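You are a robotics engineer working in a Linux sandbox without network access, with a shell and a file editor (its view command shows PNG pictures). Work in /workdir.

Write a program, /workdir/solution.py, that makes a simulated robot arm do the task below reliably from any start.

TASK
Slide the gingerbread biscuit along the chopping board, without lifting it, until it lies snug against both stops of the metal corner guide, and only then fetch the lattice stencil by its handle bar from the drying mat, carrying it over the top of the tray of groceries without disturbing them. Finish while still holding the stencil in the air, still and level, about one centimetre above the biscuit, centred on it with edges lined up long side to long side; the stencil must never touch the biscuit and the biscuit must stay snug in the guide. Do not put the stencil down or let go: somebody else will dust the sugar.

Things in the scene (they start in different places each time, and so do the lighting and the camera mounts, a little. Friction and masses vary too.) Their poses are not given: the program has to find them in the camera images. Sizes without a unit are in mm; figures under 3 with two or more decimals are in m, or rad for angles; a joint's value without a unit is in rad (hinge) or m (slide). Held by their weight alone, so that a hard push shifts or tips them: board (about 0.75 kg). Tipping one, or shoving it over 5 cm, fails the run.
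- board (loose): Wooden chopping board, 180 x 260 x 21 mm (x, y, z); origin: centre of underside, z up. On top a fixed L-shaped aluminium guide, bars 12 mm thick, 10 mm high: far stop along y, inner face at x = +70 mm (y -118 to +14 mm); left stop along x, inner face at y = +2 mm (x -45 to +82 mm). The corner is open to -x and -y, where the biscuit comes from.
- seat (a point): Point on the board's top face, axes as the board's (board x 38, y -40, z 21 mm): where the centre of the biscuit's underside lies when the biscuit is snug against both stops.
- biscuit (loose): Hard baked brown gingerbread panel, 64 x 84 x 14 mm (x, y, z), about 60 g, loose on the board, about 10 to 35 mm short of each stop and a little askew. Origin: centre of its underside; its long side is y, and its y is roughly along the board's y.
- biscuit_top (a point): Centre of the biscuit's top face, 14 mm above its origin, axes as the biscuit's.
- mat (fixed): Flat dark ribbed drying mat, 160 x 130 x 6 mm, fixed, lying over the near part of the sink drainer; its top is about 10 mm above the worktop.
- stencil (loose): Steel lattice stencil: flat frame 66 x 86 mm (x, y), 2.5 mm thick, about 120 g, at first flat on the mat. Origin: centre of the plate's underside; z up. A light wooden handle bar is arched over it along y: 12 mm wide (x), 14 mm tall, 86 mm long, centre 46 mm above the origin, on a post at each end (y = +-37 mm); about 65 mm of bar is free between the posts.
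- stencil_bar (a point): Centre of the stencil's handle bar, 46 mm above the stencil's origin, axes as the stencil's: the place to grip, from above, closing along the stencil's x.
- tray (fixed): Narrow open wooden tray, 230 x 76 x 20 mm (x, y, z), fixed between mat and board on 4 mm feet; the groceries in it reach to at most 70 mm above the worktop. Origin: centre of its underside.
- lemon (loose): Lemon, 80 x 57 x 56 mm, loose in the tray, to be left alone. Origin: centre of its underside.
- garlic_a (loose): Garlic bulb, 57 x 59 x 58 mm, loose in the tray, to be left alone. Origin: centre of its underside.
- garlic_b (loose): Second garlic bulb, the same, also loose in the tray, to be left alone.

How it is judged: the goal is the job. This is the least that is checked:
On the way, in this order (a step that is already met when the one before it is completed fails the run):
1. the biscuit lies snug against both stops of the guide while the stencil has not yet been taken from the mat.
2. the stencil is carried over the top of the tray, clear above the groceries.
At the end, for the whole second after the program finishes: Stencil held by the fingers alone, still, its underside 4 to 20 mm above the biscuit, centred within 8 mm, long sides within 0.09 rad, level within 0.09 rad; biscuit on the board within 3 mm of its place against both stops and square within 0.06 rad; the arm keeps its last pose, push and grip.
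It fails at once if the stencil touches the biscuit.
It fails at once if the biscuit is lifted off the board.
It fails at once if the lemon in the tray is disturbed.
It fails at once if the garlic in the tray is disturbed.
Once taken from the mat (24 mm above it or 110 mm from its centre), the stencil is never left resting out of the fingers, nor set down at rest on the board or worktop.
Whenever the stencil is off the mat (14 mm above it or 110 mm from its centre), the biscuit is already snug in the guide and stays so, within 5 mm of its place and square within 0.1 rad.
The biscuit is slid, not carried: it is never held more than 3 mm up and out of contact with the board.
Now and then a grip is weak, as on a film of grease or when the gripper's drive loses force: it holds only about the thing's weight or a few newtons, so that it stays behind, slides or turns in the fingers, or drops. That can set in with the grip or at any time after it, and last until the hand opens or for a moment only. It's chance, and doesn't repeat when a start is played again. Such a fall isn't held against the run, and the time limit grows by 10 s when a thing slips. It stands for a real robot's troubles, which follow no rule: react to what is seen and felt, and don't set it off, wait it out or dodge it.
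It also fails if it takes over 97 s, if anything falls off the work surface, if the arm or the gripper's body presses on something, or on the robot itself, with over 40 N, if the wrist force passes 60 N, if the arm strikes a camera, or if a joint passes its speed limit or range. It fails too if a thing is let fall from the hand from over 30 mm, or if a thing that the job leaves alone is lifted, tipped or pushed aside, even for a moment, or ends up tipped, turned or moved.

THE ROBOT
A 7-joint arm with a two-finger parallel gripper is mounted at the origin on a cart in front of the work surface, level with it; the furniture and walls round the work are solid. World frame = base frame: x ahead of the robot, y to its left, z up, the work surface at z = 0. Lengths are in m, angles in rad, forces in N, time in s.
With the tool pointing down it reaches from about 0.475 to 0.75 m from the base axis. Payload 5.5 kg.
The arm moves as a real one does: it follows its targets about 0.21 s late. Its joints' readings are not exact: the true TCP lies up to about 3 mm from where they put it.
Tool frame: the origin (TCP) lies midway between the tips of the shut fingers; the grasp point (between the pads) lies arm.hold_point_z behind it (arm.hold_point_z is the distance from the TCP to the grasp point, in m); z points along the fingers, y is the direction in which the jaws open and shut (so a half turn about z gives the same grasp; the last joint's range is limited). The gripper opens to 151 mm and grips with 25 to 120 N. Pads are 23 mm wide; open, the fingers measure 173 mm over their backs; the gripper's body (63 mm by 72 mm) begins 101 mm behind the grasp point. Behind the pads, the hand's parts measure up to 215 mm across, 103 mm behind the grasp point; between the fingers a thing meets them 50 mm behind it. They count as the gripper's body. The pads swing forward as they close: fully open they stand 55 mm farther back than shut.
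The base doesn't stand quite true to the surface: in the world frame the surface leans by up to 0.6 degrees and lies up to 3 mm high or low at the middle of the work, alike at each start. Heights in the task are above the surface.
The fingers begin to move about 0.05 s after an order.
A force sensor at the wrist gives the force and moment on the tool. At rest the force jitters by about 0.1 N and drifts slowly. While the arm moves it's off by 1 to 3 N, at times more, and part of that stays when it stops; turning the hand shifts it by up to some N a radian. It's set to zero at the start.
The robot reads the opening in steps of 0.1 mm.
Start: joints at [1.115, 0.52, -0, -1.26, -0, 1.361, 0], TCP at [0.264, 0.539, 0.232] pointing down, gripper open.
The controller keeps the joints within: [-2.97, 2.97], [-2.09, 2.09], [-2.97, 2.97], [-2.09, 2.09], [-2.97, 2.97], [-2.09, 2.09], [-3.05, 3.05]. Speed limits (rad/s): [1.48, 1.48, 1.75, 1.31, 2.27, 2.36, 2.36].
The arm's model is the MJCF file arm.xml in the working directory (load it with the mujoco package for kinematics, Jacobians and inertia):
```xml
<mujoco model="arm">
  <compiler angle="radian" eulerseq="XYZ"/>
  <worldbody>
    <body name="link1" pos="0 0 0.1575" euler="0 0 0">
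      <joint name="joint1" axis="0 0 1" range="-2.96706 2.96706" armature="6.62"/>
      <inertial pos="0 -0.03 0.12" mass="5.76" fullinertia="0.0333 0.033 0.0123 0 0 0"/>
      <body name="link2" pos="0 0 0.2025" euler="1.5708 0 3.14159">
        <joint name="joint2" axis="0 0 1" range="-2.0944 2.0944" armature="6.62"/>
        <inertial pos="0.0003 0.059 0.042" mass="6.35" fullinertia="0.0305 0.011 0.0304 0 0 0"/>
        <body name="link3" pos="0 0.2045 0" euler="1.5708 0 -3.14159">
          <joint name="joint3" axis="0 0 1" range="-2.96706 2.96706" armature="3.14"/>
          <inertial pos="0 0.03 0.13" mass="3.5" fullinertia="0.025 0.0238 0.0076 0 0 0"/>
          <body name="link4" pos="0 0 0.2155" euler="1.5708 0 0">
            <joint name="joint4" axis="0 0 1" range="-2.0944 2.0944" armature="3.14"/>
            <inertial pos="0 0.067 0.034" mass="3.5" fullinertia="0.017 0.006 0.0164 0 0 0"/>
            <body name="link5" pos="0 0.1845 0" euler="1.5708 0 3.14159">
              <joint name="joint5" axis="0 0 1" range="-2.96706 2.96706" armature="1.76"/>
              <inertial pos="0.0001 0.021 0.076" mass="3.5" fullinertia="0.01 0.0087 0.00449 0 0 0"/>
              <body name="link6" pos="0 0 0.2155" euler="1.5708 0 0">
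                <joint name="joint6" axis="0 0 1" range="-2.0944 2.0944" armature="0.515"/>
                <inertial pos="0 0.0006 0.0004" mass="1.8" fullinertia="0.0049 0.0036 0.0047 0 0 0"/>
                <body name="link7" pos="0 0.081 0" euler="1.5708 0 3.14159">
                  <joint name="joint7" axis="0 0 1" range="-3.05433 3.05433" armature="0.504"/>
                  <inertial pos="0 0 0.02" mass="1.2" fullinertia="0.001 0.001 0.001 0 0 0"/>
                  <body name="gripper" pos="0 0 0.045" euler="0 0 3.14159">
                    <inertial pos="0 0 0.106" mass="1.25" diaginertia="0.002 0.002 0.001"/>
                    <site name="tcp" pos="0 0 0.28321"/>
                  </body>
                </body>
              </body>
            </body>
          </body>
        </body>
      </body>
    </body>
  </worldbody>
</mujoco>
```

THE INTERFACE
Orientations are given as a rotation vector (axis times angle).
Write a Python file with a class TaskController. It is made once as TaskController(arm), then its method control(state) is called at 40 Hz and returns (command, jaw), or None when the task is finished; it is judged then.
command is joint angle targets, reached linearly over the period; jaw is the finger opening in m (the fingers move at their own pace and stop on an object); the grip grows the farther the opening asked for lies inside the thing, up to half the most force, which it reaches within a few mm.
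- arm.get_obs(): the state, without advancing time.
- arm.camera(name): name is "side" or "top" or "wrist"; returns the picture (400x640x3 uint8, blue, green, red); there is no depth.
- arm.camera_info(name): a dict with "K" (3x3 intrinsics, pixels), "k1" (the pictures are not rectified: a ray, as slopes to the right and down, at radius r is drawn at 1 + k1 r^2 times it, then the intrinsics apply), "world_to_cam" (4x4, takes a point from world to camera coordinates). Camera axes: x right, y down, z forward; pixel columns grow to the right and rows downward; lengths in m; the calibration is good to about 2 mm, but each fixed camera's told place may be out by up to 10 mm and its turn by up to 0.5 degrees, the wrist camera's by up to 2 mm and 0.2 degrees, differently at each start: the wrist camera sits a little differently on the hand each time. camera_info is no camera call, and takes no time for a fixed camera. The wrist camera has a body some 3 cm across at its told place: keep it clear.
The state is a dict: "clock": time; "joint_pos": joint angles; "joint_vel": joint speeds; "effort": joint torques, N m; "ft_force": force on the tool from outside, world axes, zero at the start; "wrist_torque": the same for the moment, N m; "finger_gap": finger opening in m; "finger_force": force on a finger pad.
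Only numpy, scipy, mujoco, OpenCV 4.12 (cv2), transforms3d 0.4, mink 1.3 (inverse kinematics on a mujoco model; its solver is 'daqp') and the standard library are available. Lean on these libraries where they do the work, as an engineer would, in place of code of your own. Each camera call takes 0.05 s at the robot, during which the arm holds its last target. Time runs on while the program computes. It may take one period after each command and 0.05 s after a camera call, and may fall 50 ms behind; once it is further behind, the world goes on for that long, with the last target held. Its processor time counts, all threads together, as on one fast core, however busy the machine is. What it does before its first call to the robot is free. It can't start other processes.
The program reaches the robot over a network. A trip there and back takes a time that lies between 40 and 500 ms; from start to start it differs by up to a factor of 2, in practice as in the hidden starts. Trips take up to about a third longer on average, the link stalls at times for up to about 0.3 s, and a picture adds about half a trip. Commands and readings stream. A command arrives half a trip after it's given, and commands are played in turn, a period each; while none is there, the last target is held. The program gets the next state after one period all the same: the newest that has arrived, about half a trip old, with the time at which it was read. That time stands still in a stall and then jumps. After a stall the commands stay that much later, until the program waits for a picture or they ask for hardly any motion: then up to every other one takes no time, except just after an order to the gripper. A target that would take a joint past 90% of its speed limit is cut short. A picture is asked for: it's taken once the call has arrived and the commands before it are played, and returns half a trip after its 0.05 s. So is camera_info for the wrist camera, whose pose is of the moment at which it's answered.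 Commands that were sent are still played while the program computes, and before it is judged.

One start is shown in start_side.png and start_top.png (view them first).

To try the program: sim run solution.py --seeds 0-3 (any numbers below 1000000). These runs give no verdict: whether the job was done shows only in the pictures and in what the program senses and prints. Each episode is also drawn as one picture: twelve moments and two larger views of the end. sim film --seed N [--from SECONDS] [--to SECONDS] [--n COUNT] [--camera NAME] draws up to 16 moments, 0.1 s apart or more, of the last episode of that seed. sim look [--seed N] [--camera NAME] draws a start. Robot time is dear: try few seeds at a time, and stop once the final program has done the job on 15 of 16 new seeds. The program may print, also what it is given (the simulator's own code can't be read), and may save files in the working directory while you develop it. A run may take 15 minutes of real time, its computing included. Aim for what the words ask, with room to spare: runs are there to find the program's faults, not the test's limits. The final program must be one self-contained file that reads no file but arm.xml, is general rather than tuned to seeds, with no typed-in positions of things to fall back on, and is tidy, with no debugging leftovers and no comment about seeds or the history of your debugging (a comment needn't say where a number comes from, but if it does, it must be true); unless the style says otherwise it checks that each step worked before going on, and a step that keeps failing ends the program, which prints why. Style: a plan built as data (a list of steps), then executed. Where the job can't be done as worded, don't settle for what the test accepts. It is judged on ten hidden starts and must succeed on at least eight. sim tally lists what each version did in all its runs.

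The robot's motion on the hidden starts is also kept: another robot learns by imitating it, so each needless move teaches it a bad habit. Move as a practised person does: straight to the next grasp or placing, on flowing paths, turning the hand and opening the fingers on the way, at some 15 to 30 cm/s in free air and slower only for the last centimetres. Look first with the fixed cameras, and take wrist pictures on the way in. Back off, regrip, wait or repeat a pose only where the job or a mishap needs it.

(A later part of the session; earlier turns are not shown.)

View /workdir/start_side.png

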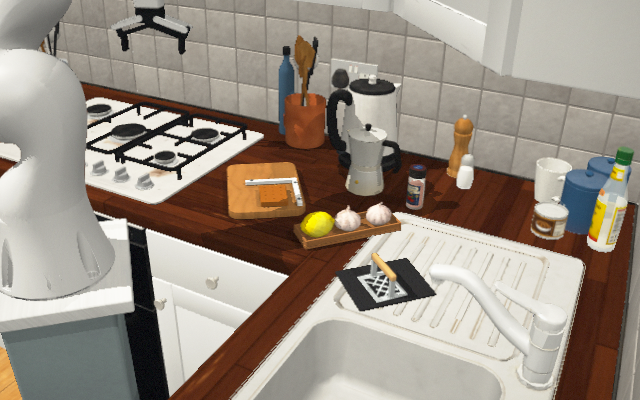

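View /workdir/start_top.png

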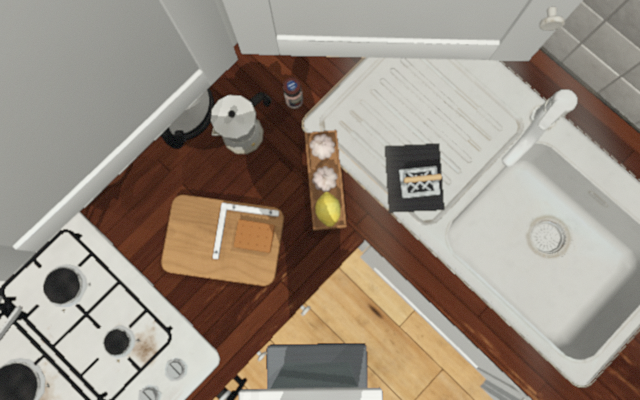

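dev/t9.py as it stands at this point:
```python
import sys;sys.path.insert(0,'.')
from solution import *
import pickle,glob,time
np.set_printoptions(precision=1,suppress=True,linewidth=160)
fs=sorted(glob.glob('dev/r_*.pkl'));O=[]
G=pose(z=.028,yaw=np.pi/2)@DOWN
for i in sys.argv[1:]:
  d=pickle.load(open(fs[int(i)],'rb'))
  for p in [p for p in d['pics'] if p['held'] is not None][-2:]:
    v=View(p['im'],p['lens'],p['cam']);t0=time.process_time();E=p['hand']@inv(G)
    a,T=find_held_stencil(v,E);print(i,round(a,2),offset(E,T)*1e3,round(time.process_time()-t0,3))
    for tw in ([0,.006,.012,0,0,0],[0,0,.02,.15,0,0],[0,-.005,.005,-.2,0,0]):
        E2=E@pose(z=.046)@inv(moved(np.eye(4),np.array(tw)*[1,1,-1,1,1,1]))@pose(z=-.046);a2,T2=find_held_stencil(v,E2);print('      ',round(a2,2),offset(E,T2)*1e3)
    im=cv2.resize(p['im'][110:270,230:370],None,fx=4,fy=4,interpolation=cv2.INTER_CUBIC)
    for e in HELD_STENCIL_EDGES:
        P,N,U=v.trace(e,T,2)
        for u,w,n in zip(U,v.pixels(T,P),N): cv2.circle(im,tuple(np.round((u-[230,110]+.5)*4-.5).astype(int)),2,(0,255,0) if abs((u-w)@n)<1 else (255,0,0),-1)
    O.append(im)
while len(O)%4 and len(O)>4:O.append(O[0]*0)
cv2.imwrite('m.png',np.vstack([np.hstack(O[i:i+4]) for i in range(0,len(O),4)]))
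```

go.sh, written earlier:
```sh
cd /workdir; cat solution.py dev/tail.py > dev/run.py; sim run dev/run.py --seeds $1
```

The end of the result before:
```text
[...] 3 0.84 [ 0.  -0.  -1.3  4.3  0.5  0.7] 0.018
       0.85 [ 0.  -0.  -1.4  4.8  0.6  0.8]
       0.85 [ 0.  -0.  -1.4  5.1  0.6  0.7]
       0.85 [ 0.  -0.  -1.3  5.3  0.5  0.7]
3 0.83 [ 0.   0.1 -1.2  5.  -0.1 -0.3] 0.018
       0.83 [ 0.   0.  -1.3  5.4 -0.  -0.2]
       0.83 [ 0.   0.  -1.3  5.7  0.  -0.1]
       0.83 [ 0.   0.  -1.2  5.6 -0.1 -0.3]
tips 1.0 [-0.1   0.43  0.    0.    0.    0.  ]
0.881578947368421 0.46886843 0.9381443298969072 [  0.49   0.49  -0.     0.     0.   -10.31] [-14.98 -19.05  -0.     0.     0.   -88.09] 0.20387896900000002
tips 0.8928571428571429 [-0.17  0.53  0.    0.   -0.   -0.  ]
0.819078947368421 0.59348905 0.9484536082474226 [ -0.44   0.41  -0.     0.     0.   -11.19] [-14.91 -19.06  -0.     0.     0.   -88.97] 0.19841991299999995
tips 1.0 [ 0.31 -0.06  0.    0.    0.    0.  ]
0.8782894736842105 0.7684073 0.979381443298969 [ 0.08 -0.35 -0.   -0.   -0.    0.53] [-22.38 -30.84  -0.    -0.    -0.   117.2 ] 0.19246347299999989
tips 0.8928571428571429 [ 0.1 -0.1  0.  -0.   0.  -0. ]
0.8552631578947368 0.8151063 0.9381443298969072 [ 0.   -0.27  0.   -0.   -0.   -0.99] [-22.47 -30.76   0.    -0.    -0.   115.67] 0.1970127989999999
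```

```bash
cd /workdir; sed -i 's/beyond = np.array(\[-0.004.*/beyond = np.arange(-0.0195, 0.004, 0.001)/' solution.py; python dev/t9.py 1 2 3 | awk '{printf "%s | ", $0} NR%4==0{print ""}'; sh dev/go.sh 5-8
```

```text
1 0.81 [-0.2 -0.3 -3.4 14.  -0.5 -0.9] 0.02 |        0.82 [-0.3 -0.3 -3.6 14.5 -0.4 -1.1] |        0.82 [-0.2 -0.3 -3.5 14.  -0.4 -1. ] |        0.82 [-0.2 -0.3 -3.5 14.9 -0.4 -0.9] | 
1 0.84 [-0.2 -0.5 -3.1  7.3 -0.3 -0.5] 0.015 |        0.85 [-0.3 -0.6 -3.4  8.8 -0.2 -0.7] |        0.85 [-0.3 -0.5 -3.3  8.1 -0.2 -0.6] |        0.84 [-0.3 -0.5 -3.2  8.4 -0.3 -0.6] | 
2 0.82 [ 0.2 -0.3 -1.1  8.   0.  -0.2] 0.014 |        0.82 [ 0.2 -0.3 -1.3  8.5  0.1 -0.3] |        0.82 [ 0.2 -0.3 -1.2  7.1  0.1 -0.1] |        0.82 [ 0.2 -0.3 -1.2  8.8  0.  -0.3] | 
2 0.82 [ 0.3 -0.2 -0.8  6.4  0.  -0.8] 0.013 |        0.82 [ 0.2 -0.3 -0.8  6.3  0.1 -0.9] |        0.82 [ 0.2 -0.3 -0.9  5.6  0.1 -0.7] |        0.82 [ 0.3 -0.2 -0.8  7.2  0.1 -0.8] | 
3 0.84 [ 0.  -0.  -1.3  4.3  0.5  0.7] 0.015 |        0.85 [ 0.  -0.  -1.4  4.8  0.6  0.8] |        0.85 [ 0.  -0.  -1.4  5.1  0.6  0.7] |        0.85 [ 0.  -0.  -1.3  5.3  0.5  0.7] | 
3 0.83 [ 0.   0.1 -1.2  5.  -0.1 -0.3] 0.013 |        0.83 [ 0.   0.  -1.3  5.4 -0.  -0.2] |        0.83 [ 0.   0.  -1.3  5.7  0.  -0.1] |        0.83 [ 0.   0.  -1.2  5.6 -0.1 -0.3] | 
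seed 5: ran (16.25 s, 0.22 s of it while the program computed)
  peaks (forces smoothed over 0.04 s; joint_speed as a share of its limit): {'wrist_N': 9.1, 'joint_speed': 0.61}
  printed:
    pic 3.26-3.47 F [ 1.  -0.1 -0.2] gap 52.8 ff 0.0 err [-0.  -0.2 -0.1]
       fit ['FINGERTIP_EDGES'] 0.91 [454.2 110.5  85.1] d [ 2.1 -0.7  0.   0.   0.   0. ]
       fit ['BOARD_EDGES'] 0.87 [480.8 205.2   2.4] d [-1.4 -0.7  2.4 -5.8 -1.5 20. ]
       fit ['BISCUIT_EDGES'] 0.99 [485.9 139.5  23.8] d [ 0.2  0.3 -0.   0.  -0.   8.3]
       biscuit [ -27.2  -25.2   -0.     0.    -0.  -108.4]
    pic 6.03-6.23 F [-0.4 -1.2  0.2] gap 52.8 ff 0.7 err [-0.4 -0.   0.1]
       fit ['SEATED_BOARD_EDGES'] 0.78 [480.9 205.8   1.4] d [ 0.1  0.6 -1.1  2.1  0.5  1. ]
       fit ['BISCUIT_EDGES'] 0.95 [515.1 162.5  22.5] d [ 0.3  0.2  0.   0.  -0.   1.2]
       biscuit [-0.2 -0.3  0.   0.  -0.   1.2]
    pic 9.24-9.56 F [-0.8 -0.9  0.2] gap 52.8 ff 0.0 err [ 0.1  0.  -0. ]
       fit ['STENCIL_EDGES'] 0.82 [ 588.6 -205.2   12.1] d [ 0.3  1.   2.1  5.5 -5.3 20.3]
    pic 13.59-13.81 F [-0.3 -0.6 -1.3] gap 8.5 ff 62.3 err [-0.1 -0.  -0.2]
       fit ['HELD_STENCIL_EDGES'] 0.85 [515.5 162.9  70.2] d [ 0.3  0.  -1.5 12.9 -0.  -1.4]
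       fit ['SEATED_BOARD_EDGES'] 0.70 [481.6 206.2   2.9] d [0.7 0.5 1.5 4.1 2.1 0.6]
    pic 14.67-14.89 F [-0.6 -0.6 -1. ] gap 8.5 ff 62.3 err [-0.  -0.1 -0.1]
       fit ['HELD_STENCIL_EDGES'] 0.85 [516.  162.9  48.8] d [-0.1 -0.2 -0.1 -4.1  0.2  0.4]
       fit ['SEATED_BOARD_EDGES'] 0.69 [481.6 205.6   2.4] d [-0.  -0.6 -0.5 -0.5 -0.7  0.4]
    Done: the biscuit is snug and the stencil is held above it.
    snug [-0.2 -0.3  0.   0.  -0.   1.2] board shift [ 0.1  0.6 -1.1  2.1  0.5  1. ]
    held [ 0.2 -0.2 -1.7  8.8  0.2 -1. ] hover err [-0.1  0.3  0.5 -3.6  1.1 -0.1]
seed 6: ran (17.33 s, 0.23 s of it while the program computed)
  peaks (forces smoothed over 0.04 s; joint_speed as a share of its limit): {'wrist_N': 6.77, 'joint_speed': 0.53}
  printed:
    pic 3.46-3.77 F [ 1.  -0.9 -0.1] gap 52.8 ff 0.0 err [-0.  -0.1 -0. ]
       fit ['FINGERTIP_EDGES'] 0.86 [445.6  84.2  85. ] d [ 0.  -0.5  0.   0.   0.   0. ]
       fit ['BOARD_EDGES'] 0.76 [468.8 182.4   3.6] d [ 0.7  0.5  3.6 -2.   1.9  4.6]
       fit ['BISCUIT_EDGES'] 1.00 [489.5 120.7  24.6] d [ 0.1 -0.2  0.   0.  -0.  -1.1]
       biscuit [-14.4 -20.7   0.    0.   -0.  -40. ]
    pic 5.98-6.28 F [-0.6 -2.3  1.1] gap 52.8 ff 1.1 err [-0.4 -0.   0. ]
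       fit ['SEATED_BOARD_EDGES'] 0.79 [469.3 182.8   3.4] d [ 0.4  0.4 -0.1  0.8 -2.2  3. ]
       fit ['BISCUIT_EDGES'] 0.93 [505.3 140.9  24.5] d [ 0.4  0.3  0.   0.  -0.  -1.2]
       biscuit [-0.1 -0.2  0.   0.  -0.  -1.2]
    pic 9.44-9.73 F [-2.7 -0.1  0.1] gap 52.8 ff 0.0 err [0.1 0.  0. ]
       fit ['STENCIL_EDGES'] 0.83 [ 594.5 -243.5   15. ] d [-0.2  1.7  5.   3.3 -6.7 -8.8]
    pic 14.16-14.52 F [-1.2  0.4 -1. ] gap 8.2 ff 61.9 err [-0. -0. -0.]
       fit ['HELD_STENCIL_EDGES'] 0.82 [505.5 141.   71.2] d [ 0.1 -0.2 -2.3 13.1 -0.1 -4.1]
       fit ['SEATED_BOARD_EDGES'] 0.69 [469.8 183.1   5.5] d [0.4 0.4 2.1 3.  0.5 0.6]
    pic 15.62-15.96 F [-1.2  0.3 -1.2] gap 8.2 ff 61.9 err [-0. -0. -0.]
       fit ['HELD_STENCIL_EDGES'] 0.81 [505.8 141.1  50.6] d [-0.1 -0.3 -0.8 -2.9  0.7  2.3]
       fit ['SEATED_BOARD_EDGES'] 0.67 [469.8 183.    5.2] d [ 0.  -0.2 -0.3  0.5  0.7 -1. ]
    Done: the biscuit is snug and the stencil is held above it.
    snug [-0.1 -0.2  0.   0.  -0.  -1.2] board shift [ 0.4  0.4 -0.1  0.8 -2.2  3. ]
    held [ 0.  -0.5 -3.1 10.2  0.5 -1.8] hover err [-0.2 -0.1 -0.5 -3.4  0.1  3.3]
seed 7: ran (17.21 s, 0.23 s of it while the program computed)
  peaks (forces smoothed over 0.04 s; joint_speed as a share of its limit): {'wrist_N': 7.37, 'joint_speed': 0.6}
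  printed:
    pic 3.38-3.67 F [-0. -1. -0.] gap 52.8 ff 0.0 err [-0.  -0.1 -0. ]
       fit ['FINGERTIP_EDGES'] 0.79 [447.8 114.4  85. ] d [-0.1  0.6  0.   0.   0.   0. ]
       fit ['BOARD_EDGES'] 0.82 [472.6 209.9   2.7] d [ 0.4 -0.4  2.7 -4.   1.1 -0.8]
       fit ['BISCUIT_EDGES'] 0.99 [480.6 152.4  23.9] d [-0.4  0.1  0.  -0.  -0.  -2.3]
       biscuit [-23.9 -16.4   0.   -0.   -0.   75.5]
    pic 6.01-6.29 F [-1.6 -2.1  0.6] gap 52.8 ff 0.8 err [-0.3 -0.   0. ]
       fit ['SEATED_BOARD_EDGES'] 0.79 [473.1 210.5   2.3] d [ 0.4  0.7 -0.3  1.3  0.9  1.5]
       fit ['BISCUIT_EDGES'] 0.94 [506.5 166.5  23.4] d [ 0.3  0.2  0.  -0.  -0.   0. ]
       biscuit [-0.2 -0.3  0.  -0.  -0.   0. ]
    pic 9.38-9.67 F [-0.7  0.8  0.2] gap 52.8 ff 0.0 err [ 0.1 -0.   0. ]
       fit ['STENCIL_EDGES'] 0.82 [ 612.8 -241.3   13.1] d [ 0.8  0.2  3.1  2.5 -7.3 16.4]
    pic 14.26-14.53 F [-0.5  0.3 -1.5] gap 8.4 ff 62.1 err [-0.1 -0.  -0.1]
       fit ['HELD_STENCIL_EDGES'] 0.80 [507.  166.7  70.4] d [ 0.2 -0.1 -2.1  8.7  0.6  0.4]
       fit ['SEATED_BOARD_EDGES'] 0.69 [473.7 210.6   4. ] d [ 0.6  0.1  1.7  2.6 -0.   1. ]
    pic 15.51-15.82 F [-0.6  0.4 -1.4] gap 8.4 ff 62.1 err [-0. -0.  0.]
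       fit ['HELD_STENCIL_EDGES'] 0.83 [507.3 166.6  49.5] d [-0.1 -0.2 -0.5 -1.6  0.8 -2. ]
       fit ['SEATED_BOARD_EDGES'] 0.67 [473.8 210.5   3.8] d [ 0.1 -0.  -0.2  0.  -1.7  1. ]
    Done: the biscuit is snug and the stencil is held above it.
    snug [-0.2 -0.3  0.  -0.  -0.   0. ] board shift [ 0.4  0.7 -0.3  1.3  0.9  1.5]
    held [ 0.2 -0.3 -2.6  7.1  1.4 -1.6] hover err [-0.2 -0.2 -0.3 -1.7  2.5 -3. ]
seed 8: ran (17.08 s, 0.13 s of it while the program computed)
  peaks (forces smoothed over 0.04 s; joint_speed as a share of its limit): {'wrist_N': 7.5, 'joint_speed': 0.61}
  printed:
    pic 3.39-3.62 F [-1.4  1.9  0. ] gap 52.8 ff 0.0 err [-0.  -0.2 -0.1]
       fit ['FINGERTIP_EDGES'] 0.95 [430.7 103.9  85.1] d [-0.3  0.5  0.   0.  -0.   0. ]
       fit ['BOARD_EDGES'] 0.87 [465.6 200.9   2.8] d [  0.8   1.1   2.8  -5.7   0.3 -19.8]
       fit ['BISCUIT_EDGES'] 0.90 [477.8 138.7  24.1] d [-0.5  0.4 -0.   0.   0.  -9.9]
       biscuit [-14.9 -19.1  -0.    0.    0.  -87.7]
    pic 5.97-6.25 F [-3.6  0.7  1.4] gap 52.8 ff 1.0 err [-0.4 -0.   0.1]
       fit ['SEATED_BOARD_EDGES'] 0.80 [466.1 201.4   2.3] d [ 0.4  0.7 -0.4  2.5 -1.   2.7]
       fit ['BISCUIT_EDGES'] 0.88 [496.2 155.3  23.5] d [ 0.2  0.3  0.   0.  -0.   1.4]
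       biscuit [-0.3 -0.2  0.   0.  -0.   1.4]
    pic 9.32-9.57 F [ 1.5 -0.1 -0. ] gap 52.8 ff 0.0 err [ 0.1 -0.   0. ]
       fit ['STENCIL_EDGES'] 0.82 [ 602.3 -245.7   13.3] d [  0.7   0.4   3.3   3.1  -6.5 -16.1]
    pic 14.20-14.47 F [ 1.2 -0.2 -1.5] gap 8.4 ff 62.1 err [-0.1 -0.  -0.1]
       fit ['HELD_STENCIL_EDGES'] 0.82 [497.1 155.6  71.7] d [ 0.6  0.2 -0.8 16.7  0.1  1.9]
       fit ['SEATED_BOARD_EDGES'] 0.71 [466.7 201.5   4.3] d [0.5 0.2 2.  2.4 2.6 0.6]
    pic 15.44-15.72 F [ 1.1 -0.1 -1.5] gap 8.4 ff 62.2 err [-0.  -0.1 -0. ]
       fit ['HELD_STENCIL_EDGES'] 0.82 [497.  155.4  50.3] d [-0.1 -0.1  0.  -0.4 -0.5 -3.4]
       fit ['SEATED_BOARD_EDGES'] 0.71 [466.7 201.4   3.8] d [ 0.  -0.1 -0.4  2.4  0.8 -1.1]
    Done: the biscuit is snug and the stencil is held above it.
    snug [-0.3 -0.2  0.   0.  -0.   1.4] board shift [ 0.4  0.7 -0.4  2.5 -1.   2.7]
    held [ 0.5  0.1 -0.8 16.2 -0.4 -1.5] hover err [-0.2  0.2  0.6 -2.9 -1.2 -2.3]
seed 5 drawn, picture: /workdir/pics/film_14_5.png
seed 6 drawn, picture: /workdir/pics/film_14_6.png
seed 7 drawn, picture: /workdir/pics/film_14_7.png
seed 8 drawn, picture: /workdir/pics/film_14_8.png
4 run
```

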